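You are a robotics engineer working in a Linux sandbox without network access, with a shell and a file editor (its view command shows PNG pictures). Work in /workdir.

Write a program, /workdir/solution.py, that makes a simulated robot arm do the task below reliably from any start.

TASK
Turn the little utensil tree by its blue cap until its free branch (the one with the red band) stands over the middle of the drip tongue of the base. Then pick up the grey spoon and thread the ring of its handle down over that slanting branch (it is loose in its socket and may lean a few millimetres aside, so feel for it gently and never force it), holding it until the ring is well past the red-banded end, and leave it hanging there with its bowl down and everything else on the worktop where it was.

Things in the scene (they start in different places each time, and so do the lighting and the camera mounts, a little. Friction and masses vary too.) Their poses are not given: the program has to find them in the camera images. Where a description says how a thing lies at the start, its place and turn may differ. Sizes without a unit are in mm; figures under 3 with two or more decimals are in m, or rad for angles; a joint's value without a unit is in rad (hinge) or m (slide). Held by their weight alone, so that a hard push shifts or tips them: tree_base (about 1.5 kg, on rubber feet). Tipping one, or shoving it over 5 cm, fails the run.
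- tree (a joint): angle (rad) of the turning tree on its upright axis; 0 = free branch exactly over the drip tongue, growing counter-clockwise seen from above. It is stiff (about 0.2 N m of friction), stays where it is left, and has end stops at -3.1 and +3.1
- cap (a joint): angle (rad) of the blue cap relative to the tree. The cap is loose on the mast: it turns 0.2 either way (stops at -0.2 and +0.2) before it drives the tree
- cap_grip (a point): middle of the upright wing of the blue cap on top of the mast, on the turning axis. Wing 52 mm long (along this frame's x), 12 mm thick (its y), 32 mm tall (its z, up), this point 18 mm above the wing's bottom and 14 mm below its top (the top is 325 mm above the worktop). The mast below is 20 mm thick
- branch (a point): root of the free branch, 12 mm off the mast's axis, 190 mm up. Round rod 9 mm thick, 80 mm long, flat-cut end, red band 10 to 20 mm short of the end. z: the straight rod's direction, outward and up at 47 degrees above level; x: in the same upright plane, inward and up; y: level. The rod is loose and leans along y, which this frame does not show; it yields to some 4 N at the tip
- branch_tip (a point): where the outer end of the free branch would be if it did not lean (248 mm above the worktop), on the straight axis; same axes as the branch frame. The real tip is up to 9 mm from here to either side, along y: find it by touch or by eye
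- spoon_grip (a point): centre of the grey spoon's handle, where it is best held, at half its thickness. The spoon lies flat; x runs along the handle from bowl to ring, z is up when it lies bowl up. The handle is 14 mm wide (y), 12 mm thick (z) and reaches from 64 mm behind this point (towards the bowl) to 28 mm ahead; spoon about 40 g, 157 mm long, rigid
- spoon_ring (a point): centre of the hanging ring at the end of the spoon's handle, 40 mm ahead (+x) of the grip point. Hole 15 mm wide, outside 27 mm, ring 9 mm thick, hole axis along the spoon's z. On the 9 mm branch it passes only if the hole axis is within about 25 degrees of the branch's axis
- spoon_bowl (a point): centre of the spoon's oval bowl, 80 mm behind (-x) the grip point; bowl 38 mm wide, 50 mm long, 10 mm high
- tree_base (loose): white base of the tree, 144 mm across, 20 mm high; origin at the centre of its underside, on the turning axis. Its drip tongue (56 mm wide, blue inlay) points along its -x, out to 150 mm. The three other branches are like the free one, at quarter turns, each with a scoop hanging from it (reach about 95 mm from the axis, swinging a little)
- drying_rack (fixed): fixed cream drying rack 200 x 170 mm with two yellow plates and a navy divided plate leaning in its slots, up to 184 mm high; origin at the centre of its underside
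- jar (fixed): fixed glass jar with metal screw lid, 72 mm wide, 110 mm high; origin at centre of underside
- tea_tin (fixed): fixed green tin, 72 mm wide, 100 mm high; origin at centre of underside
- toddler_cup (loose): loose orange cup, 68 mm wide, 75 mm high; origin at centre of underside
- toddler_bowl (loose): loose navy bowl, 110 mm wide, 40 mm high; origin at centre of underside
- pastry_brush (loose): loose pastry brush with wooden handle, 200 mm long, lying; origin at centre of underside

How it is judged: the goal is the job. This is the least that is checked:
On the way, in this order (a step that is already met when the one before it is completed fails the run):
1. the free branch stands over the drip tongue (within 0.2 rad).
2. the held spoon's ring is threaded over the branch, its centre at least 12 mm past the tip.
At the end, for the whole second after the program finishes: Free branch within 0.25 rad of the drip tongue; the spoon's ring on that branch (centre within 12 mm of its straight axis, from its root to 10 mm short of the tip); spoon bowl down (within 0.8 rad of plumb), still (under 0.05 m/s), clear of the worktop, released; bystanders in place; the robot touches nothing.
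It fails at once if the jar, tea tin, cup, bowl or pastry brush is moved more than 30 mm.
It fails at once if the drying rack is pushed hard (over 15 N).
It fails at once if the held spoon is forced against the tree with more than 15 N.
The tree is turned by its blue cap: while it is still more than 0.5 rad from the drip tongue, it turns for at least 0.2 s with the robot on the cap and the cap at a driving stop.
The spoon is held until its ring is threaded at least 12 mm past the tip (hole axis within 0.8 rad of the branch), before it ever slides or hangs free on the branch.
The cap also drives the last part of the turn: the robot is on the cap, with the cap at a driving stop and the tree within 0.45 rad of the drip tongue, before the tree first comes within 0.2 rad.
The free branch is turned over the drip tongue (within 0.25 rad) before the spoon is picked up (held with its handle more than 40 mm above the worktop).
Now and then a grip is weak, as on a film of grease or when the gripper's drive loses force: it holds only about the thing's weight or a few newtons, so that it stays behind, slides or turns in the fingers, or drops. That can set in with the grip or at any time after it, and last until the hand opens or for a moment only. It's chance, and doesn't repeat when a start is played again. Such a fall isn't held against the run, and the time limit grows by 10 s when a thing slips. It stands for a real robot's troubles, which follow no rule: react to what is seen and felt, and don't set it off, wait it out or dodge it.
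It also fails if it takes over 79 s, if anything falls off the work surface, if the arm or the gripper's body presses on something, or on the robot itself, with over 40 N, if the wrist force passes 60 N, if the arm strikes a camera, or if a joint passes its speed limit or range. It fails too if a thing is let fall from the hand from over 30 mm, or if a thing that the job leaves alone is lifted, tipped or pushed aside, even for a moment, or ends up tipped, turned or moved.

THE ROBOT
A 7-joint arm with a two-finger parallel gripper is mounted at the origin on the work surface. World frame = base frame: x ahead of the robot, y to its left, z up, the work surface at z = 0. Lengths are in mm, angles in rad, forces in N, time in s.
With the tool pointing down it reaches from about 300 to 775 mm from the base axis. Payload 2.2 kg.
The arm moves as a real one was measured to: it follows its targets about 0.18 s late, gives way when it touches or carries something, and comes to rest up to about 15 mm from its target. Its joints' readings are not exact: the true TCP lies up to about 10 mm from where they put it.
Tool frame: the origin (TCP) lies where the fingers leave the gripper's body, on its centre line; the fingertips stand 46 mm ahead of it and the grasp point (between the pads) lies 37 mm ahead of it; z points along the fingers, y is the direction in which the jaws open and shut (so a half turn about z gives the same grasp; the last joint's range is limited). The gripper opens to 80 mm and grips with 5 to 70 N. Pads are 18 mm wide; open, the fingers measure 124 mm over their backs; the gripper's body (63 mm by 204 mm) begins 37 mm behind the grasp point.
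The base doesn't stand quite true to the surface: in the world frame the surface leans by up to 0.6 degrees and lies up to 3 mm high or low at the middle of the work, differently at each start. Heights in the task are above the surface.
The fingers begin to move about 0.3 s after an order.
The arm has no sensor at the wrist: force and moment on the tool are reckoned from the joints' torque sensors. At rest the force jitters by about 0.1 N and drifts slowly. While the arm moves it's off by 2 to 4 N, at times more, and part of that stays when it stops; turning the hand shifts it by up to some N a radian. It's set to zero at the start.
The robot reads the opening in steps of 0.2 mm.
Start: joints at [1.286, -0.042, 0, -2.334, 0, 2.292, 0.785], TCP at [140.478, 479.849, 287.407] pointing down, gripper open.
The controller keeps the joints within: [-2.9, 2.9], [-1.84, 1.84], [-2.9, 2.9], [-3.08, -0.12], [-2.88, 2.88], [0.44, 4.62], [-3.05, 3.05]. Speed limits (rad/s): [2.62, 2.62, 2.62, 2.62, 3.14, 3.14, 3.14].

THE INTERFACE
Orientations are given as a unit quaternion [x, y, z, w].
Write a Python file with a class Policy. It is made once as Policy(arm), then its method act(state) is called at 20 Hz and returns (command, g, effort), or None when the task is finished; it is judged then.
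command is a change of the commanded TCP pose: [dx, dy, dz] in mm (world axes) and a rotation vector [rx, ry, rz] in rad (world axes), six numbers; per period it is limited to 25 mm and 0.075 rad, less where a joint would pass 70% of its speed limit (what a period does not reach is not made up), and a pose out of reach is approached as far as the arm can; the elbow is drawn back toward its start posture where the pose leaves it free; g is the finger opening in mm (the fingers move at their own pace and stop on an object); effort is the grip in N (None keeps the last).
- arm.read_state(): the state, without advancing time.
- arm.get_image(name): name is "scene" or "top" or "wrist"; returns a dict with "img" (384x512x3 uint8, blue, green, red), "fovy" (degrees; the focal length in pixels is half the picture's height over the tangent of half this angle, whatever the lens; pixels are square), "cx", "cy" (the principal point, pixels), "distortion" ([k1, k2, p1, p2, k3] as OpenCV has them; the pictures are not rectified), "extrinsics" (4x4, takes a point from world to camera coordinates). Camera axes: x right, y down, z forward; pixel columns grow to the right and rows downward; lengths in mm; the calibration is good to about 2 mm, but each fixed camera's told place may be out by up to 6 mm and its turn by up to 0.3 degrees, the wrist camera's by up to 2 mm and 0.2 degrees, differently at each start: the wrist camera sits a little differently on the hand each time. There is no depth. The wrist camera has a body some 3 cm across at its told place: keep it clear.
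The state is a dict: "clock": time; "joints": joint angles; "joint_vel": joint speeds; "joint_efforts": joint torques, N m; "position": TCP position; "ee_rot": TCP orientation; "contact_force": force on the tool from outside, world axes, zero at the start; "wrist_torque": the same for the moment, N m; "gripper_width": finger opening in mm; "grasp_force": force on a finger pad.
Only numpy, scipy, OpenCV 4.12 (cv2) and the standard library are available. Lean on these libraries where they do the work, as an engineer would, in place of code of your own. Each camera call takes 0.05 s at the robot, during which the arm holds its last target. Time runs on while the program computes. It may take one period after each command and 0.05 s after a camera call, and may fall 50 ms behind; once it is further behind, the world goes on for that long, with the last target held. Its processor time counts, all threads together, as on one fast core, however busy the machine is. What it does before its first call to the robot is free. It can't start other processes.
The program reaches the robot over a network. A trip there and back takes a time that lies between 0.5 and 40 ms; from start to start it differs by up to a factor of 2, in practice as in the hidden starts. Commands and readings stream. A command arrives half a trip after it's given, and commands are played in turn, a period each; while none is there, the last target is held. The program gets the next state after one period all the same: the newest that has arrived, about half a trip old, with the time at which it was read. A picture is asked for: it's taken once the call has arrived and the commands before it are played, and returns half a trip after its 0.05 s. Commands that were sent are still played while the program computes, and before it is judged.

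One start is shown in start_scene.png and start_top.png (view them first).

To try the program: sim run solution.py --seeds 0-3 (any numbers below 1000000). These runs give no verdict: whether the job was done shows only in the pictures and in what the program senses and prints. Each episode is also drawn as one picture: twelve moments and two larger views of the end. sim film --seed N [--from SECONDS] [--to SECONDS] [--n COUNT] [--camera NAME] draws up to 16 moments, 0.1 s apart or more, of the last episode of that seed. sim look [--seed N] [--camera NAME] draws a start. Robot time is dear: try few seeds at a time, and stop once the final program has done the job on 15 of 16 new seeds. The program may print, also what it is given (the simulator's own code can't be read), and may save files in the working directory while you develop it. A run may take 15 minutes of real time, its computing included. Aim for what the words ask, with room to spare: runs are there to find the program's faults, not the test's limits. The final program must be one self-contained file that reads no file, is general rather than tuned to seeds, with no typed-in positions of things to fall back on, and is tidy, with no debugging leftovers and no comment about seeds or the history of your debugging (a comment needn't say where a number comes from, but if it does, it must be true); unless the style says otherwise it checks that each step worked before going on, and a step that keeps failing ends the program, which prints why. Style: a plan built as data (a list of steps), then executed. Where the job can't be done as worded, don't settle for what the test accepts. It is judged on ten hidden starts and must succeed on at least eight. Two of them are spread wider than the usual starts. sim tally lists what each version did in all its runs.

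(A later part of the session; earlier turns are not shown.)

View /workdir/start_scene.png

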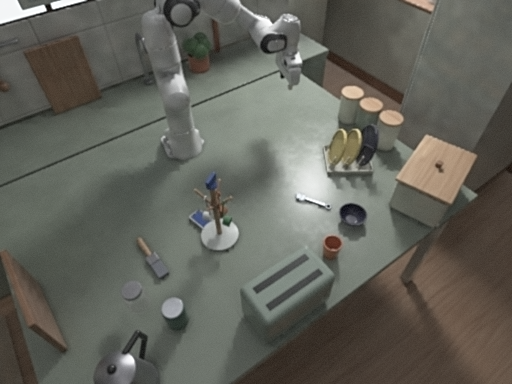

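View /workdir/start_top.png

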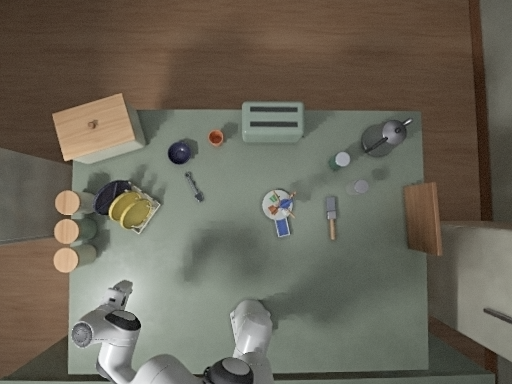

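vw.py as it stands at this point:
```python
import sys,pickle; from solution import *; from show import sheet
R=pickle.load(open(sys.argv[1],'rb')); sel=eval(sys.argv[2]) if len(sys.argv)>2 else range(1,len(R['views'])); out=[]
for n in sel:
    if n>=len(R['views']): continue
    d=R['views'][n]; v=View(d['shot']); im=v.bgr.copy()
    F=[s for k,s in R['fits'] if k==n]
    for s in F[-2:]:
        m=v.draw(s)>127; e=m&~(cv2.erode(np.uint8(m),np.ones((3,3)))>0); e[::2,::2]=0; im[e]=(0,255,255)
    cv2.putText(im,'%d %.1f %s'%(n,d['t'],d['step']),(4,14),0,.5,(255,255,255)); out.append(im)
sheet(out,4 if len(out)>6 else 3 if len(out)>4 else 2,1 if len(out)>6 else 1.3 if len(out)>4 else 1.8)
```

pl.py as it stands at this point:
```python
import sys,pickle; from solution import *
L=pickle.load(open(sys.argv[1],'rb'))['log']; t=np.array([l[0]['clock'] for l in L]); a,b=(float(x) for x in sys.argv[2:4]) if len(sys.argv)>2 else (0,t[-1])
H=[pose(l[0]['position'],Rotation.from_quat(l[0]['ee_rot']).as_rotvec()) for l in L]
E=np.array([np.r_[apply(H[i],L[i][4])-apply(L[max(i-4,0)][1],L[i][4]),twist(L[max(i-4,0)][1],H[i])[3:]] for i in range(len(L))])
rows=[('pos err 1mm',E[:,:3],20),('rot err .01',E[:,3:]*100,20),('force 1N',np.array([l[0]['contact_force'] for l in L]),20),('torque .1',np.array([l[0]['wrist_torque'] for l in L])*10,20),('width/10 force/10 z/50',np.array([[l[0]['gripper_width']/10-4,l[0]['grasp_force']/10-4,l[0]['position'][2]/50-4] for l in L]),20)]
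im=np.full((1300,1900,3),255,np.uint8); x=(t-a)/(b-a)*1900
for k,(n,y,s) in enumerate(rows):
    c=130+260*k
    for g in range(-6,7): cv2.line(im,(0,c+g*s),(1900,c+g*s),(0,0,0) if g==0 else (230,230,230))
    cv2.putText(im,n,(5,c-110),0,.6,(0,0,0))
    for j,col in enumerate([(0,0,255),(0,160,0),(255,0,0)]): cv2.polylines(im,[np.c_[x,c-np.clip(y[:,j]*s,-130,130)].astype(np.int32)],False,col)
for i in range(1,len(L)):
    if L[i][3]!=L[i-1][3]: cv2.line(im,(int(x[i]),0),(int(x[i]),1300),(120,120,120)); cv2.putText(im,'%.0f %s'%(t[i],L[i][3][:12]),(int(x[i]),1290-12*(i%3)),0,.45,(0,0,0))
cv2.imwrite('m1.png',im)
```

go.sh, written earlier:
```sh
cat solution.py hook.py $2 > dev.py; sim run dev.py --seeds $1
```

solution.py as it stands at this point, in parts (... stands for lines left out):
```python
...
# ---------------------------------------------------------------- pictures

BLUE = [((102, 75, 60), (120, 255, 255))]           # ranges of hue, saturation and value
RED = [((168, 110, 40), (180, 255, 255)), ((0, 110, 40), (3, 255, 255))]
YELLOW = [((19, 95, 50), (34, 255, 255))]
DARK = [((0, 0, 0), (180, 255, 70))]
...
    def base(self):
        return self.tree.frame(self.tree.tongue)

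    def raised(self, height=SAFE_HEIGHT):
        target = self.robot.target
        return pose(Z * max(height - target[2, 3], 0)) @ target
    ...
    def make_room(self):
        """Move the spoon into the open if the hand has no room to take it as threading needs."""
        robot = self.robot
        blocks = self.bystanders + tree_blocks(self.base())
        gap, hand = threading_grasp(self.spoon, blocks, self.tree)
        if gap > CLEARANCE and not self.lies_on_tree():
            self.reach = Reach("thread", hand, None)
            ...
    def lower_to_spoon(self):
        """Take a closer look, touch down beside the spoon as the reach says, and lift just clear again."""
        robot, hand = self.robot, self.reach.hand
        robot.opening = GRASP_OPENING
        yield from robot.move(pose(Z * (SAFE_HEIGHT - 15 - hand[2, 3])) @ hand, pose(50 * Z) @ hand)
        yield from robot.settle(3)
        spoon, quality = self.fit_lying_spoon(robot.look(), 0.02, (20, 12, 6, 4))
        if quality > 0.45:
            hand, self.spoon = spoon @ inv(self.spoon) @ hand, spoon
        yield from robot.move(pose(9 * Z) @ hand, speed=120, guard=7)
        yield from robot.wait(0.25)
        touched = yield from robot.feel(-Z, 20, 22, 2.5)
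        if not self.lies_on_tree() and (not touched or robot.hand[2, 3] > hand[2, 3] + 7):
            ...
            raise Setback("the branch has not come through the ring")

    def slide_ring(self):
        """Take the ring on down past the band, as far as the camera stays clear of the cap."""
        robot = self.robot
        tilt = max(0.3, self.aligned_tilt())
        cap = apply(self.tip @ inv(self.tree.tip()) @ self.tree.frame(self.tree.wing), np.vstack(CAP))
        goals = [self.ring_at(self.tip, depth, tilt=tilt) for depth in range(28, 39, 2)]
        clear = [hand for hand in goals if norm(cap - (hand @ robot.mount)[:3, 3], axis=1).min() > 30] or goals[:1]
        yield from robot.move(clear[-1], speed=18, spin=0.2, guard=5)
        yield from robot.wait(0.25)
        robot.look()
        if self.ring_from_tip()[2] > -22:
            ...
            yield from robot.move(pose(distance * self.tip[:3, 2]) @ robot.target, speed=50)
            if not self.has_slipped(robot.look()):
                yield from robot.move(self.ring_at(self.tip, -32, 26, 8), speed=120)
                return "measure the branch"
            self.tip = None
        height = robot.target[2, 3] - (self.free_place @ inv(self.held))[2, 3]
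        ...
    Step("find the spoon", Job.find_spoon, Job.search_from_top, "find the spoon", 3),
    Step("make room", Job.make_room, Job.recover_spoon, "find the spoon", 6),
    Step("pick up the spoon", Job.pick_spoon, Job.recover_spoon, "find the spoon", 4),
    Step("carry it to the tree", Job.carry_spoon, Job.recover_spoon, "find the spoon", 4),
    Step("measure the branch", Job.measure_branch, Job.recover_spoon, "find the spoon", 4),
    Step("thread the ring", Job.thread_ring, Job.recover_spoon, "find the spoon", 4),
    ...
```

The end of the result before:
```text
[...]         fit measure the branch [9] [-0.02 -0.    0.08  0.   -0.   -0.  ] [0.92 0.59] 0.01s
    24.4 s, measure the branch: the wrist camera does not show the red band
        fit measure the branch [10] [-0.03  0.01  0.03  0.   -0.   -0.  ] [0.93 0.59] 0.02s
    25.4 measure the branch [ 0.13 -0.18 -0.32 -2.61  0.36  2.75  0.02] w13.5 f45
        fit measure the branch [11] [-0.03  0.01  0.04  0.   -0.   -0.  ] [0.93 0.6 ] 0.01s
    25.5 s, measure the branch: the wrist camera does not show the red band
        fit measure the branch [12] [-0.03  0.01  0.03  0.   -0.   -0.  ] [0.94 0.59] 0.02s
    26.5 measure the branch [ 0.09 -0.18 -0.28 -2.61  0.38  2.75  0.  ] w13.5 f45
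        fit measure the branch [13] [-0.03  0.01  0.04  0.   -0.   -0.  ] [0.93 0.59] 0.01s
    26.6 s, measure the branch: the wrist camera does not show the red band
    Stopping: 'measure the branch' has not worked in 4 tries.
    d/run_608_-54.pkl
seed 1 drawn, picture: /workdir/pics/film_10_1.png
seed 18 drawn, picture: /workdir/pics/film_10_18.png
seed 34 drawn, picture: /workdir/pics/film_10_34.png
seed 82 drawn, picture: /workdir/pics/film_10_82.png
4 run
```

```bash
cd /workdir; python3 vw.py d/run_608_-54.pkl "[3,5,6,7]"; cp m.png m0.png;  python3 vw.py d/run_528_-163.pkl "range(3,15)"; python3 pl.py d/run_528_-163.pkl 16 46
```

View /workdir/m0.png

View /workdir/m.png

View /workdir/m1.png

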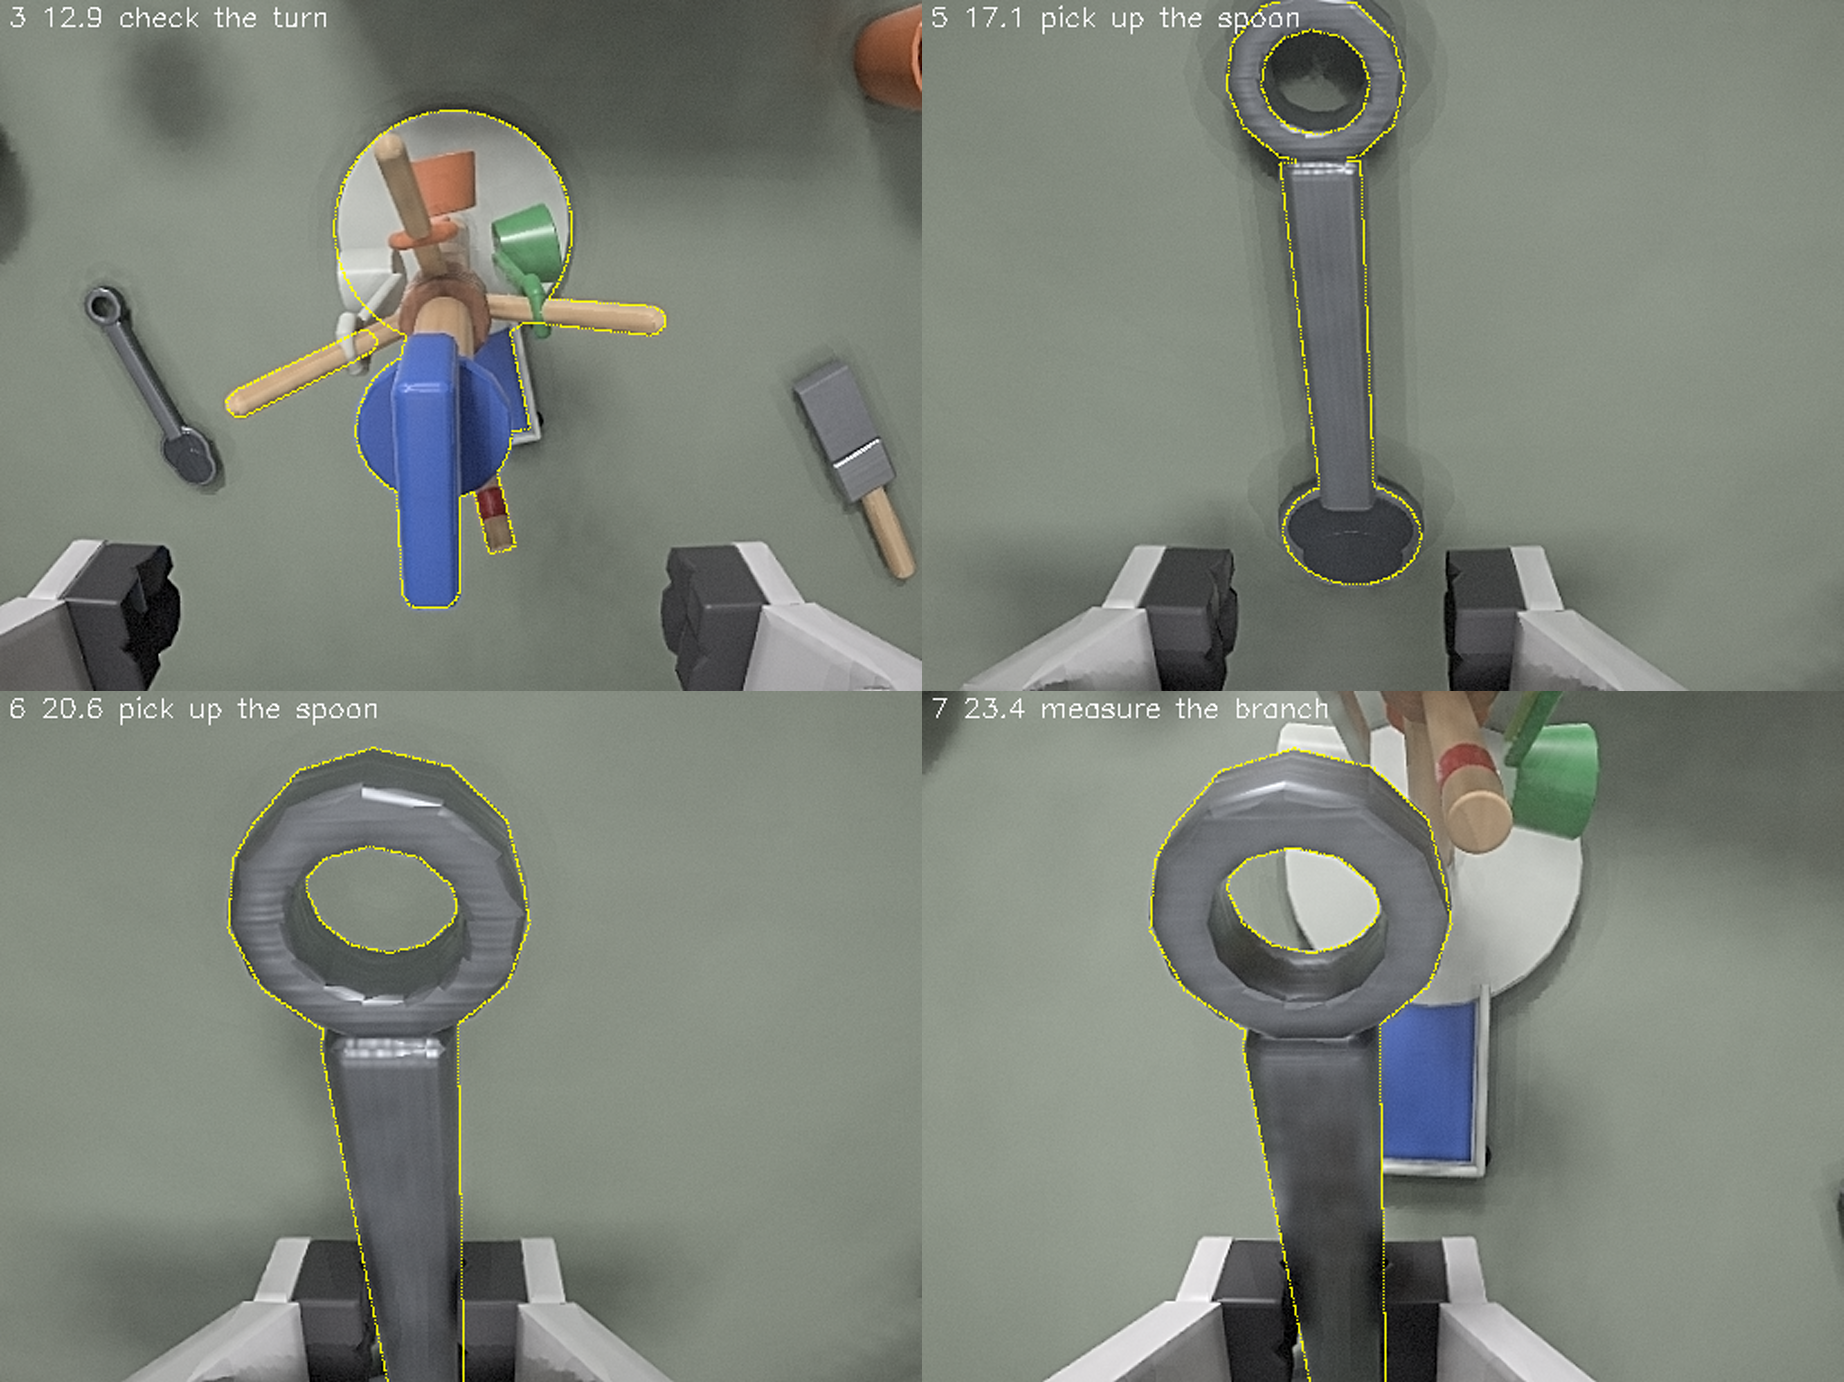

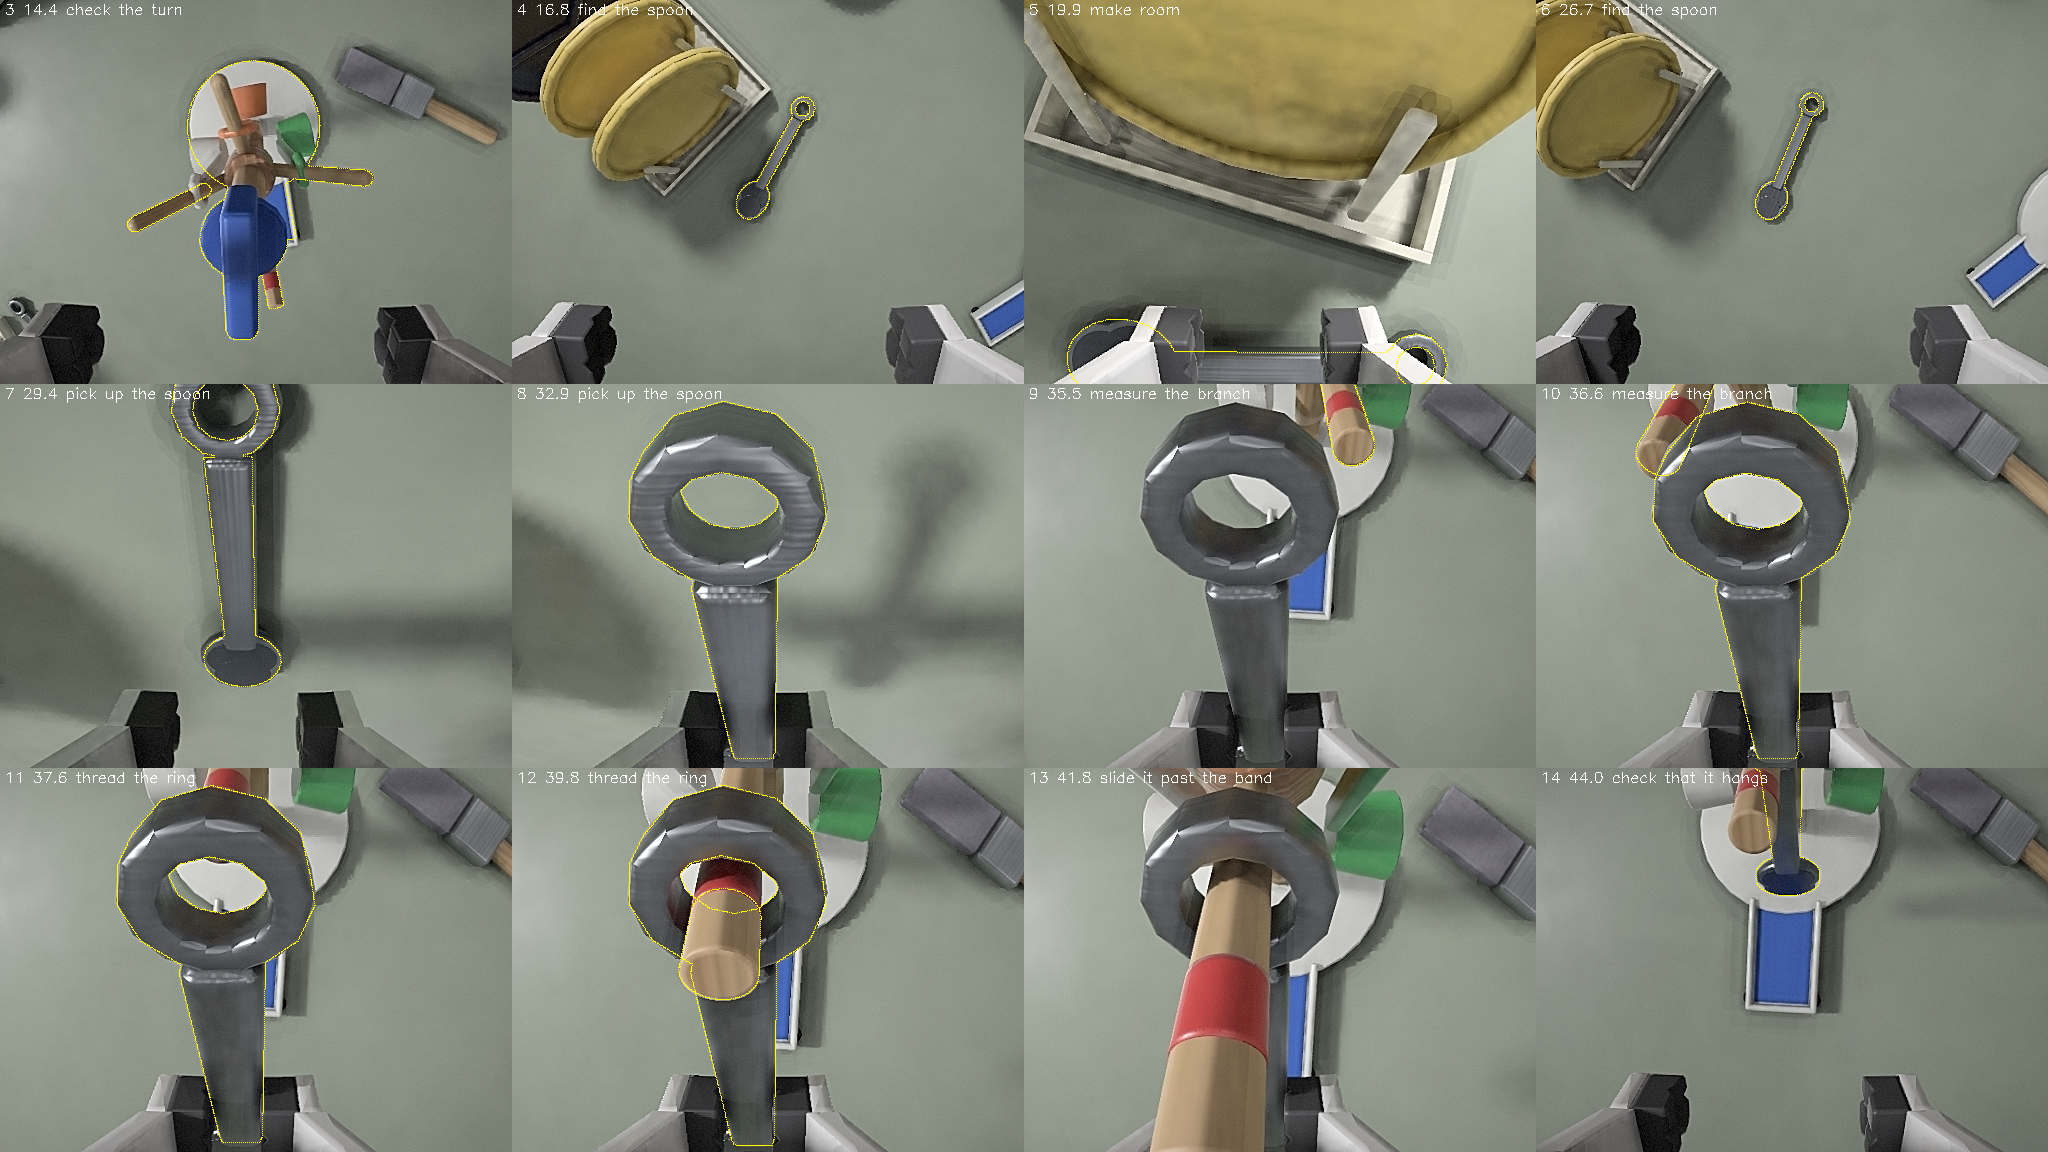

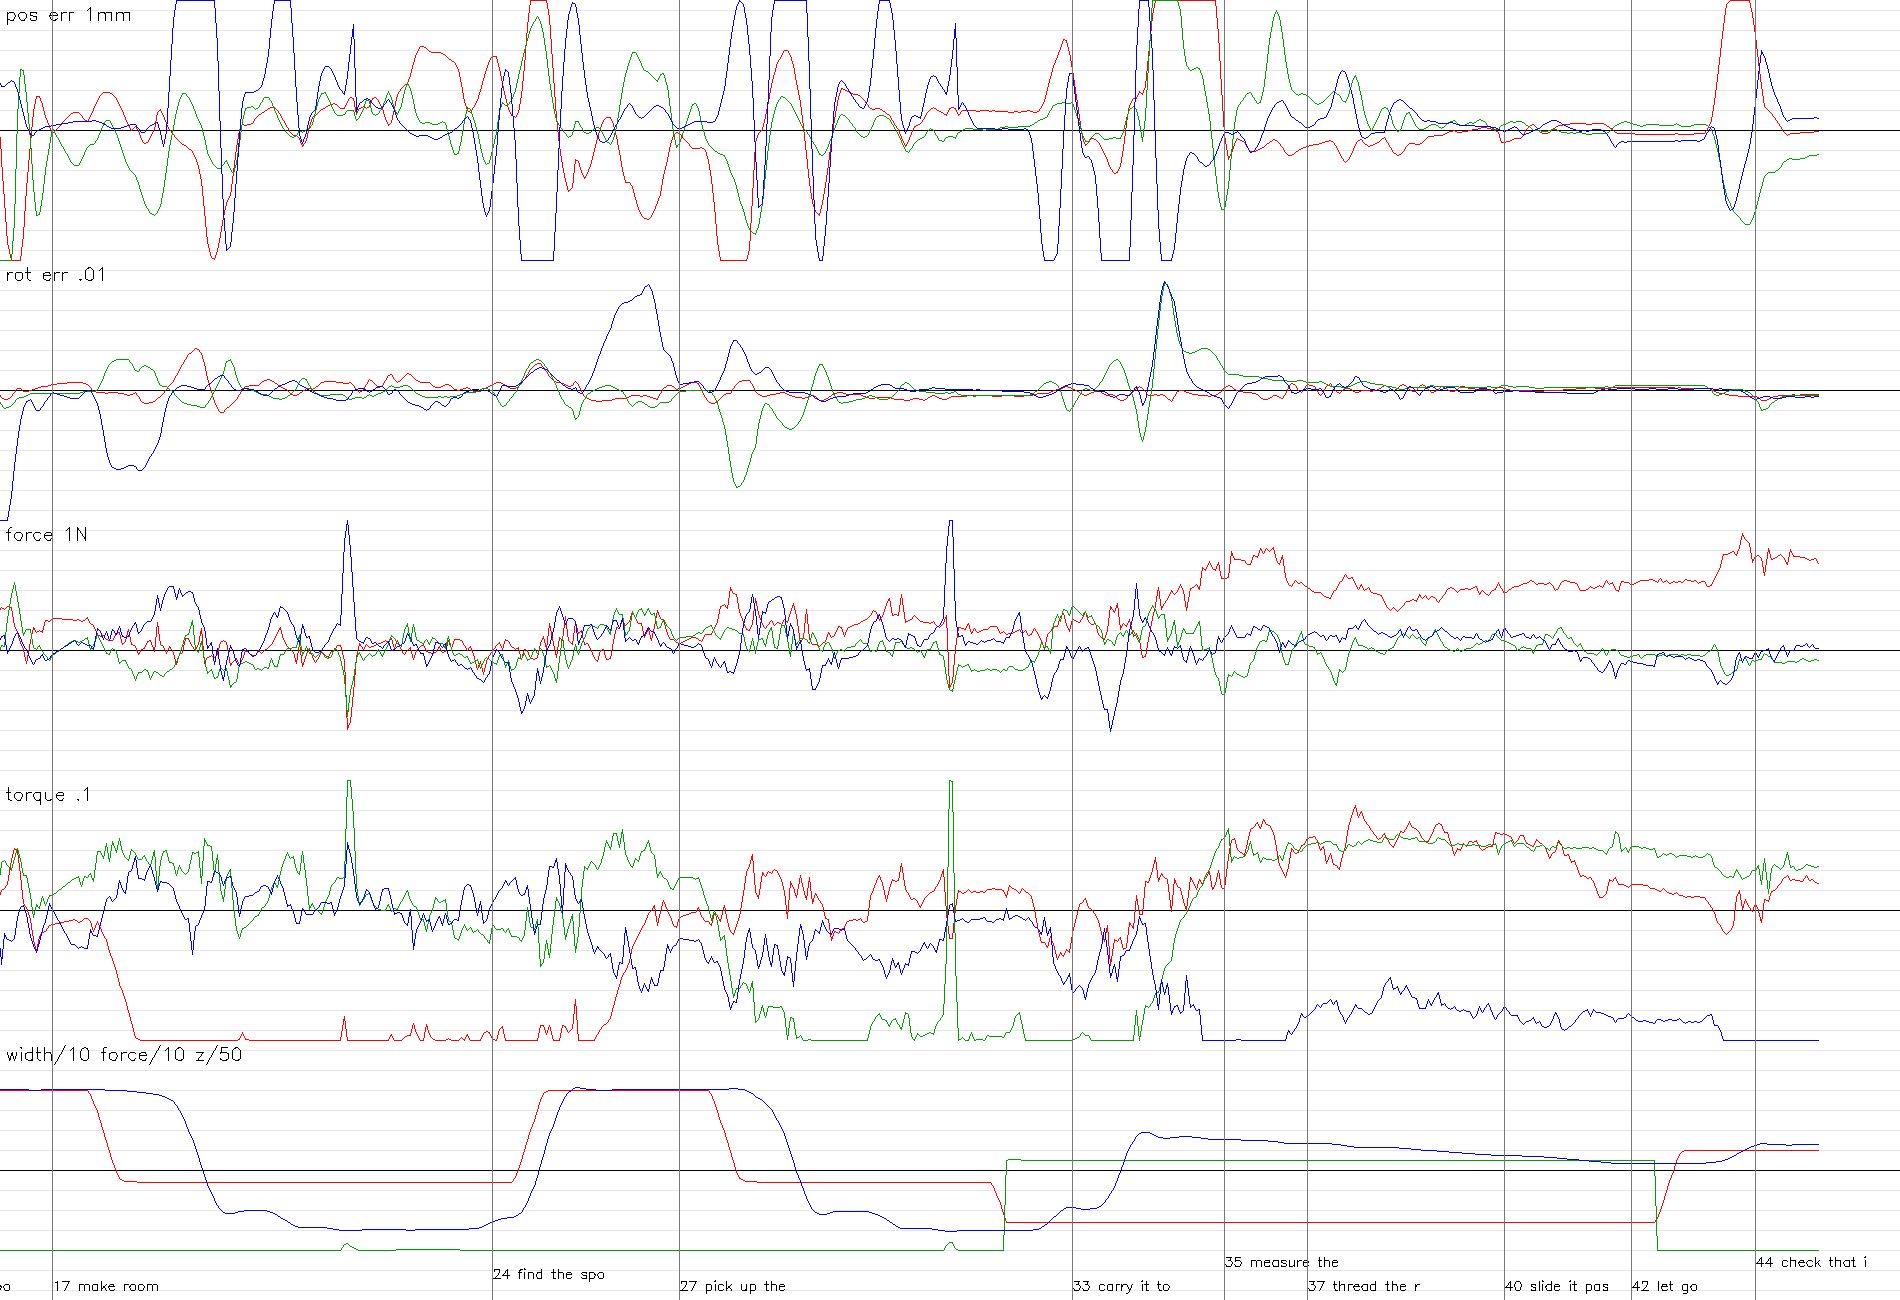

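```bash
cd /workdir; python3 - <<'E'
from solution import *; import pickle
R=pickle.load(open('d/run_608_-54.pkl','rb')); h=cv2.cvtColor(R['views'][7]['shot']['img'],40); print(h[30:44:3,292:316:6].reshape(-1,3).tolist(), h[65,305])
s=open('solution.py').read()
def rep(a,b):
    global s
    assert s.count(a)==1,(s.count(a),a)
    s=s.replace(a,b)
rep("RED = [((168, 110, 40), (180, 255, 255)), ((0, 110, 40), (3, 255, 255))]","RED = [((165, 65, 35), (180, 255, 255)), ((0, 65, 35), (5, 255, 255))]")
rep('''        robot.opening = GRASP_OPENING
        yield from robot.move(pose(Z * (SAFE_HEIGHT - 15 - hand[2, 3])) @ hand, pose(50 * Z) @ hand)
        yield from robot.settle(3)
        spoon, quality = self.fit_lying_spoon(robot.look(), 0.02, (20, 12, 6, 4))
        if quality > 0.45:
            hand, self.spoon = spoon @ inv(self.spoon) @ hand, spoon
        yield from robot.move(pose(9 * Z) @ hand, speed=120, guard=7)
''','''        viewpoint = pose(Z * (100 if self.reach.purpose == "push" else 50)) @ hand
        ring_in_view = pose(20 * self.spoon[:3, 0]) @ viewpoint
        if self.reach.purpose == "thread" and room(ring_in_view, self.blocks()) > CLEARANCE:
            viewpoint = ring_in_view
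        yield from robot.move(pose(Z * (SAFE_HEIGHT - 15 - viewpoint[2, 3])) @ viewpoint, viewpoint)
        yield from robot.settle(3)
        spoon, quality = self.fit_lying_spoon(robot.look(), 0.02, (20, 12, 6, 4))
        if quality > 0.5:
            hand, self.spoon = spoon @ inv(self.spoon) @ hand, spoon
        robot.opening = GRASP_OPENING
        yield from robot.move(pose(35 * Z) @ hand, pose(9 * Z) @ hand, speed=110, guard=7)
''')
rep('''        blocks = self.bystanders + tree_blocks(self.base())
''','''        blocks = self.blocks()
''')
rep('''    def raised(''','''    def blocks(self):
        return self.bystanders + tree_blocks(self.base())

    def raised(''')
rep('''        clear = [hand for hand in goals if norm(cap - (hand @ robot.mount)[:3, 3], axis=1).min() > 30] or goals[:1]
        yield from robot.move(clear[-1],''','''        clear = [hand for hand in goals if norm(cap - (hand @ robot.mount)[:3, 3], axis=1).min() > 30
                 and apply(inv(hand), self.tip[:3, 3])[0] > 41]
        yield from robot.move(clear[-1] if clear else goals[0],''')
rep("as far as the camera stays clear of the cap.","while the camera clears the cap and the gripper's body the tip.")
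open('solution.py','w').write(s)
E
cat > drop.py <<'E'

_P2=Policy
class Policy(_P2):
    t0=None; done=None
    def act(s,st):
        r=_P2.act(s,st)
        if r is None or s.job.rough_base is None: return r
        k=int(abs(s.job.rough_base[0,3])+abs(s.job.rough_base[1,3]))%len(WHEN); step,delay=WHEN[k]
        if s.t0 is None and CUR[0]==step: s.t0=st['clock']+delay; print('DROP planned',step,delay)
        if s.t0 is not None and s.t0<st['clock']<s.t0+.45: return r[0],17,r[2]
        return r
WHEN=[('carry it to the tree',1.3),('measure the branch',0.),('measure the branch',.8),('thread the ring',.3)]
E
sh go.sh 1-4 drop.py | grep -v "fit measure\|fit thread\|fit check"
```

```text
[[13, 75, 177], [7, 143, 116], [6, 143, 109], [12, 77, 140], [6, 121, 133], [3, 142, 135], [4, 133, 132], [7, 118, 119], [3, 122, 149], [3, 141, 136], [3, 137, 128], [5, 130, 124], [2, 125, 147], [3, 136, 133], [4, 140, 120], [5, 129, 127], [2, 123, 147], [6, 119, 139], [10, 82, 161], [9, 83, 169]] [ 16  72 162]
seed 1: ran (61.16 s, 1.2 s of it while the program computed)
  peaks (forces smoothed over 0.04 s; joint_speed as a share of its limit): {'wrist_N': 10.21, 'joint_speed': 0.47}
  printed:
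    0.1 survey the worktop [ 1.29 -0.04  0.   -2.33  0.    2.29  0.79] w80.6 f0
    0.1 measure the tree [ 1.29 -0.04  0.   -2.33  0.    2.29  0.79] w80.6 f0
        angle 1.502 cap -0.028
    5.8 turn the tree [ 0.07  0.17 -0.17 -1.75  0.04  1.92 -1.09] w79.9 f0
    11.8 check the turn [-0.01  0.22 -0.11 -1.82  0.01  2.05  0.65] w32.5 f0
        angle -0.000 cap -0.206
    12.9 find the spoon [-0.03  0.19 -0.09 -1.74  0.    1.93  0.66] w79.9 f0
        fit find the spoon [4] [-0.38  0.76 -0.14 -0.    0.   -0.02] [1.] 0.01s
    14.6 make room [ 0.18 -0.14  0.12 -2.17  0.01  2.12  0.77] w79.9 f0
        reach thread
    14.6 pick up the spoon [ 0.18 -0.14  0.12 -2.17  0.01  2.12  0.77] w79.9 f0
        fit pick up the spoon [5] [-4.61  2.22 -0.28  0.    0.    0.01] [0.94] 0.02s
        fit pick up the spoon [6] [ 0.02  1.29  0.41  0.01  0.02 -0.  ] [0.95 0.77] 0.02s
        ring in hand [61.8  -1.36 20.86] pitch 0.37
    20.9 carry it to the tree [ 0.28  0.53  0.   -1.98 -0.06  2.13  0.71] w13.5 f45
    23.4 measure the branch [ 0.26 -0.21 -0.47 -2.63  0.29  2.75  0.08] w13.5 f45
    24.7 thread the ring [ 0.17 -0.07 -0.42 -2.53  0.47  2.75 -0.13] w13.5 f45
    DROP planned thread the ring 0.3
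    25.9 s, thread the ring: the fingers do not hold the spoon
    26.7 find the spoon [ 0.05 -0.08 -0.25 -2.57  0.49  2.78 -0.11] w46.0 f0
        fit find the spoon [9] [ 2.78 -0.66 -1.8  -0.    0.01 -0.  ] [0.53] 0.01s
    28.4 make room [-0.24 -0.3  -0.   -2.33  0.    2.13  0.78] w79.9 f0
        fit make room [10] [ 3.08 -0.45 -1.68 -0.    0.04 -0.01] [0.47] 0.01s
        reach carry
    40.0 find the spoon [ 0.16  0.61  0.11 -2.13 -0.16  2.74  0.78] w27.5 f0
        fit find the spoon [11] [-0.34 -0.69 -0.25 -0.    0.   -0.  ] [1.] 0.00s
    41.9 make room [ 0.16 -0.15  0.11 -2.16  0.02  2.12  0.77] w79.9 f0
        reach thread
    41.9 pick up the spoon [ 0.16 -0.15  0.11 -2.16  0.02  2.12  0.77] w79.9 f0
        fit pick up the spoon [12] [-4.34  2.34 -0.68  0.    0.    0.01] [0.93] 0.02s
        fit pick up the spoon [13] [0.14 1.46 0.82 0.   0.02 0.  ] [0.92 0.78] 0.02s
        ring in hand [61.97 -1.49 20.58] pitch 0.37
    48.1 carry it to the tree [ 0.27  0.53  0.03 -2.   -0.01  2.14  0.81] w13.5 f45
    50.6 measure the branch [ 0.25 -0.21 -0.46 -2.63  0.3   2.74  0.06] w13.5 f45
    51.9 thread the ring [ 0.16 -0.07 -0.41 -2.52  0.48  2.73 -0.14] w13.5 f45
        ring from tip [ -1.19  -0.1  -17.05] cam r 72
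    55.0 slide it past the band [-0.03  0.03 -0.14 -2.51  0.61  2.81 -0.19] w13.5 f45
        ring from tip [ -0.43  -0.61 -37.91] cam r 57
    56.9 let go [-0.12  0.1  -0.03 -2.46  0.64  2.84 -0.21] w13.5 f45
    58.8 check that it hangs [-0.19 -0.07 -0.01 -2.55  0.54  2.76 -0.15] w49.9 f0
    The spoon hangs on the free branch.
    d/run_608_-54.pkl
seed 2: ran (47.84 s, 0.96 s of it while the program computed)
  peaks (forces smoothed over 0.04 s; joint_speed as a share of its limit): {'wrist_N': 7.98, 'joint_speed': 0.55}
  printed:
    0.1 survey the worktop [ 1.29 -0.04  0.   -2.33  0.    2.29  0.79] w80.6 f0
    0.1 measure the tree [ 1.29 -0.04  0.   -2.33  0.    2.29  0.79] w80.6 f0
        angle 1.874 cap 0.080
    6.6 turn the tree [-0.2   0.35 -0.08 -1.5   0.03  1.84 -0.59] w79.9 f0
    13.6 check the turn [-0.16  0.36 -0.14 -1.63  0.05  2.    1.12] w36.4 f0
        angle 0.001 cap -0.206
    14.6 find the spoon [-0.19  0.33 -0.1  -1.54  0.03  1.89  1.13] w79.9 f0
        fit find the spoon [4] [-0.27  0.43 -0.95 -0.   -0.   -0.01] [1.] 0.00s
    16.7 make room [ 0.11 -0.16  0.17 -2.18  0.03  2.13  0.76] w79.9 f0
        reach thread
    16.7 pick up the spoon [ 0.11 -0.16  0.17 -2.18  0.03  2.13  0.76] w79.9 f0
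        fit pick up the spoon [5] [-6.76  1.92 -0.38  0.   -0.    0.  ] [0.94] 0.02s
        fit pick up the spoon [6] [-0.13 -0.57  1.03  0.    0.01 -0.  ] [0.88 0.9 ] 0.03s
        ring in hand [60.31  0.53 23.55] pitch 0.35
    22.9 carry it to the tree [ 0.18  0.49  0.07 -2.07  0.06  2.22  0.99] w13.5 f45
    DROP planned carry it to the tree 1.3
    25.2 s, carry it to the tree: the fingers do not hold the spoon
    26.0 find the spoon [ 0.03  0.04 -0.18 -2.39 -0.48  2.78  1.5 ] w45.3 f0
        fit find the spoon [7] [ 0.51 -1.49  1.    0.    0.   -0.02] [1.] 0.01s
    27.4 make room [ 0.01 -0.16 -0.15 -2.18 -0.03  2.13  0.82] w79.9 f0
        reach thread
    27.4 pick up the spoon [ 0.01 -0.16 -0.15 -2.18 -0.03  2.13  0.82] w79.9 f0
        fit pick up the spoon [8] [-4.26  2.37 -1.61  0.   -0.   -0.  ] [0.88] 0.02s
        fit pick up the spoon [9] [-0.41 -0.3   1.11  0.   -0.    0.  ] [0.91 0.87] 0.03s
        ring in hand [62.53  0.44 22.83] pitch 0.36
    34.1 carry it to the tree [-0.01  0.81  0.03 -1.47  0.1   1.95  1.04] w13.5 f45
    36.4 measure the branch [-0.08 -0.01 -0.12 -2.46 -0.47  2.78  1.45] w13.5 f45
    37.8 thread the ring [-0.16 -0.02 -0.11 -2.5  -0.44  2.84  1.36] w13.5 f45
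        ring from tip [ -0.8    0.03 -16.18] cam r 77
    41.6 slide it past the band [-0.18  0.11 -0.08 -2.43 -0.51  2.89  1.45] w13.5 f45
        ring from tip [  0.03  -0.29 -38.17] cam r 61
    43.5 let go [-0.16  0.18 -0.11 -2.38 -0.51  2.92  1.45] w13.5 f45
    45.5 check that it hangs [-0.12  0.01 -0.12 -2.47 -0.49  2.85  1.44] w49.9 f0
    The spoon hangs on the free branch.
    d/run_641_-170.pkl
seed 3: ran (70.22 s, 2.2 s of it while the program computed)
  peaks (forces smoothed over 0.04 s; joint_speed as a share of its limit): {'wrist_N': 22.88, 'joint_speed': 0.71}
  printed:
    0.1 survey the worktop [ 1.29 -0.04  0.   -2.33 -0.    2.29  0.79] w80.6 f0
    0.1 measure the tree [ 1.29 -0.04  0.   -2.33 -0.    2.29  0.79] w80.6 f0
        angle 1.217 cap -0.023
    7.2 turn the tree [-0.38  0.55 -0.   -1.18  0.01  1.73 -1.09] w79.9 f0
    12.9 check the turn [-0.29  0.55 -0.13 -1.34  0.06  1.9   0.63] w32.5 f0
        angle -0.002 cap -0.198
    14.0 find the spoon [-0.32  0.54 -0.09 -1.23  0.04  1.79  0.64] w79.9 f0
        fit find the spoon [4] [ 1.43 -0.91 -1.16 -0.   -0.   -0.05] [1.] 0.01s
    16.6 make room [ 0.15 -0.    0.23 -2.   -0.    2.1   0.79] w79.9 f0
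        reach thread
    16.6 pick up the spoon [ 0.15 -0.    0.23 -2.   -0.    2.1   0.79] w79.9 f0
        fit pick up the spoon [5] [-6.32 -0.01 -2.61  0.   -0.01  0.01] [0.87] 0.02s
        fit pick up the spoon [6] [ 0.04 -0.5   1.75  0.    0.01 -0.  ] [0.74 0.88] 0.03s
        ring in hand [60.9   0.43 23.35] pitch 0.35
    22.9 carry it to the tree [ 0.25  0.63  0.09 -1.83  0.09  2.13  1.1 ] w13.5 f45
    25.5 measure the branch [-0.2   0.09 -0.21 -2.34  0.41  2.78  0.08] w13.5 f45
    DROP planned measure the branch 0.8
    27.2 s, measure the branch: the fingers do not hold the spoon
    28.0 find the spoon [-0.42  0.17 -0.05 -2.24  0.45  2.78 -0.02] w46.0 f0
        fit find the spoon [8] [ 0.81 -1.4  -0.11  0.   -0.   -0.05] [0.98] 0.01s
    29.7 make room [-0.47  0.03 -0.04 -1.97  0.01  2.1   0.78] w79.9 f0
        fit make room [9] [-0.45  4.09 -6.01  0.   -0.15  0.01] [0.86] 0.02s
    34.6 s, make room: the hand ran into something
    34.6 find the spoon [-0.61  0.75  0.08 -1.88  2.08  2.81 -1.73] w33.9 f0
        fit find the spoon [10] [ 1.35 -2.04 -0.64  0.    0.01 -0.04] [0.94] 0.01s
    37.4 make room [-0.55  0.09 -0.02 -1.89  0.01  2.08  0.78] w79.9 f0
        fit make room [11] [ 0.37  3.91 -2.45 -0.   -0.13  0.  ] [0.82] 0.02s
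        reach carry
    48.5 find the spoon [ 0.85  0.75 -0.29 -2.35  0.44  3.6   1.06] w29.3 f0
        fit find the spoon [12] [ 0.9  -2.15 -1.74 -0.   -0.   -0.05] [1.] 0.00s
    52.3 make room [ 1.25  0.02 -0.88 -2.08  0.    2.22  0.79] w79.9 f0
        reach thread
    52.3 pick up the spoon [ 1.25  0.02 -0.88 -2.08  0.    2.22  0.79] w79.9 f0
        fit pick up the spoon [13] [-5.64 -0.42 -0.05  0.   -0.    0.01] [0.87] 0.02s
    56.8 s, pick up the spoon: the hand ran into something
    56.9 find the spoon [ 0.38  0.73 -0.06 -1.82  0.2   2.22  1.  ] w34.8 f0
    57.3 s, find the spoon: the hand ran into something
    60.2 find the spoon [ 0.9  -0.2   0.37 -2.27  0.09  2.11  0.76] w79.9 f0
        fit find the spoon [15] [ 1.41 -0.68 -0.78 -0.   -0.   -0.05] [0.99] 0.01s
    64.2 make room [ 0.5   0.   -0.13 -2.07 -0.01  2.19  0.79] w79.9 f0
        reach thread
    64.2 pick up the spoon [ 0.5   0.   -0.13 -2.07 -0.01  2.19  0.79] w79.9 f0
        fit pick up the spoon [16] [-6.13 -0.16 -1.78  0.   -0.01  0.01] [0.84] 0.02s
    68.8 s, pick up the spoon: the hand ran into something
    68.8 find the spoon [ 0.3   0.74  0.02 -1.81  0.13  2.21  1.05] w34.4 f0
    68.9 s, find the spoon: the hand ran into something
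    68.9 s, find the spoon: the hand ran into something
    Stopping: 'find the spoon' has not worked in 3 tries.
    d/run_663_-267.pkl
seed 4: ran (56.9 s, 1.29 s of it while the program computed)
  peaks (forces smoothed over 0.04 s; joint_speed as a share of its limit): {'wrist_N': 8.93, 'joint_speed': 0.49}
  printed:
    0.1 survey the worktop [ 1.29 -0.04  0.   -2.33  0.    2.29  0.79] w80.6 f0
    0.1 measure the tree [ 1.29 -0.04  0.   -2.33 -0.    2.29  0.79] w80.6 f0
        angle 1.885 cap -0.044
    5.5 turn the tree [ 0.17  0.03 -0.21 -1.93  0.01  1.96 -0.36] w79.9 f0
    12.3 check the turn [ 0.03  0.09 -0.07 -1.99 -0.01  2.08  1.39] w32.5 f0
        angle 0.001 cap -0.203
    13.1 find the spoon [ 0.02  0.05 -0.06 -1.91 -0.01  1.98  1.39] w79.5 f0
        fit find the spoon [4] [ 1.91 -0.09  1.48 -0.    0.   -0.03] [1.] 0.01s
    15.0 make room [ 0.29 -0.25  0.11 -2.28  0.03  2.13  0.76] w79.9 f0
        reach thread
    15.0 pick up the spoon [ 0.29 -0.25  0.11 -2.28  0.03  2.13  0.76] w79.9 f0
        fit pick up the spoon [5] [-6.04  0.87 -1.28 -0.   -0.   -0.  ] [0.95] 0.02s
        fit pick up the spoon [6] [-0.73  0.03 -0.01 -0.    0.02  0.  ] [0.69 0.78] 0.03s
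        ring in hand [63.11 -0.06 18.24] pitch 0.44
    21.3 carry it to the tree [ 0.33  0.48  0.05 -2.07  0.04  2.1   0.89] w13.5 f45
    DROP planned carry it to the tree 1.3
    23.5 s, carry it to the tree: the fingers do not hold the spoon
    24.3 find the spoon [ 0.19 -0.18 -0.06 -2.61 -0.32  2.71  1.57] w46.0 f0
        fit find the spoon [7] [-0.48 -2.23  2.42  0.    0.   -0.06] [1.] 0.01s
    25.9 make room [ 0.29 -0.37 -0.12 -2.39 -0.06  2.13  0.84] w79.9 f0
        fit make room [8] [-2.13 -1.02 -1.57  0.   -0.    0.02] [0.8] 0.02s
        reach carry
    35.1 find the spoon [ 0.31  0.48  0.07 -2.39 -0.11  2.88  1.02] w29.3 f0
        fit find the spoon [9] [ 1.52 -1.95  1.98 -0.    0.   -0.04] [1.] 0.01s
    37.0 make room [ 0.32 -0.25  0.07 -2.27  0.02  2.12  0.78] w79.9 f0
        reach thread
    37.0 pick up the spoon [ 0.32 -0.25  0.07 -2.27  0.02  2.12  0.78] w79.9 f0
        fit pick up the spoon [10] [-5.9   0.83 -1.55  0.   -0.    0.  ] [0.97] 0.02s
        fit pick up the spoon [11] [-0.77  0.09 -0.14 -0.    0.02  0.01] [0.73 0.78] 0.02s
        ring in hand [63.27 -0.   18.28] pitch 0.44
    43.5 carry it to the tree [ 0.34  0.48  0.03 -2.08  0.05  2.11  0.88] w13.5 f45
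    45.8 measure the branch [ 0.19 -0.22 -0.08 -2.65 -0.31  2.69  1.55] w13.5 f45
    47.3 thread the ring [ 0.1  -0.25 -0.09 -2.73 -0.3   2.77  1.45] w13.5 f45
        ring from tip [ -1.62   0.42 -16.26] cam r 70
    50.7 slide it past the band [ 0.01 -0.11  0.03 -2.66 -0.29  2.85  1.48] w13.5 f45
        ring from tip [ -0.68   1.1  -37.85] cam r 54
    52.6 let go [-0.01 -0.03  0.03 -2.62 -0.32  2.89  1.49] w13.5 f45
    54.5 check that it hangs [ 0.02 -0.22  0.04 -2.7  -0.25  2.78  1.46] w49.9 f0
    The spoon hangs on the free branch.
    d/run_566_-17.pkl
seed 1 drawn, picture: /workdir/pics/film_14_1.png
seed 2 drawn, picture: /workdir/pics/film_14_2.png
seed 3 drawn, picture: /workdir/pics/film_14_3.png
seed 4 drawn, picture: /workdir/pics/film_14_4.png
4 run
```

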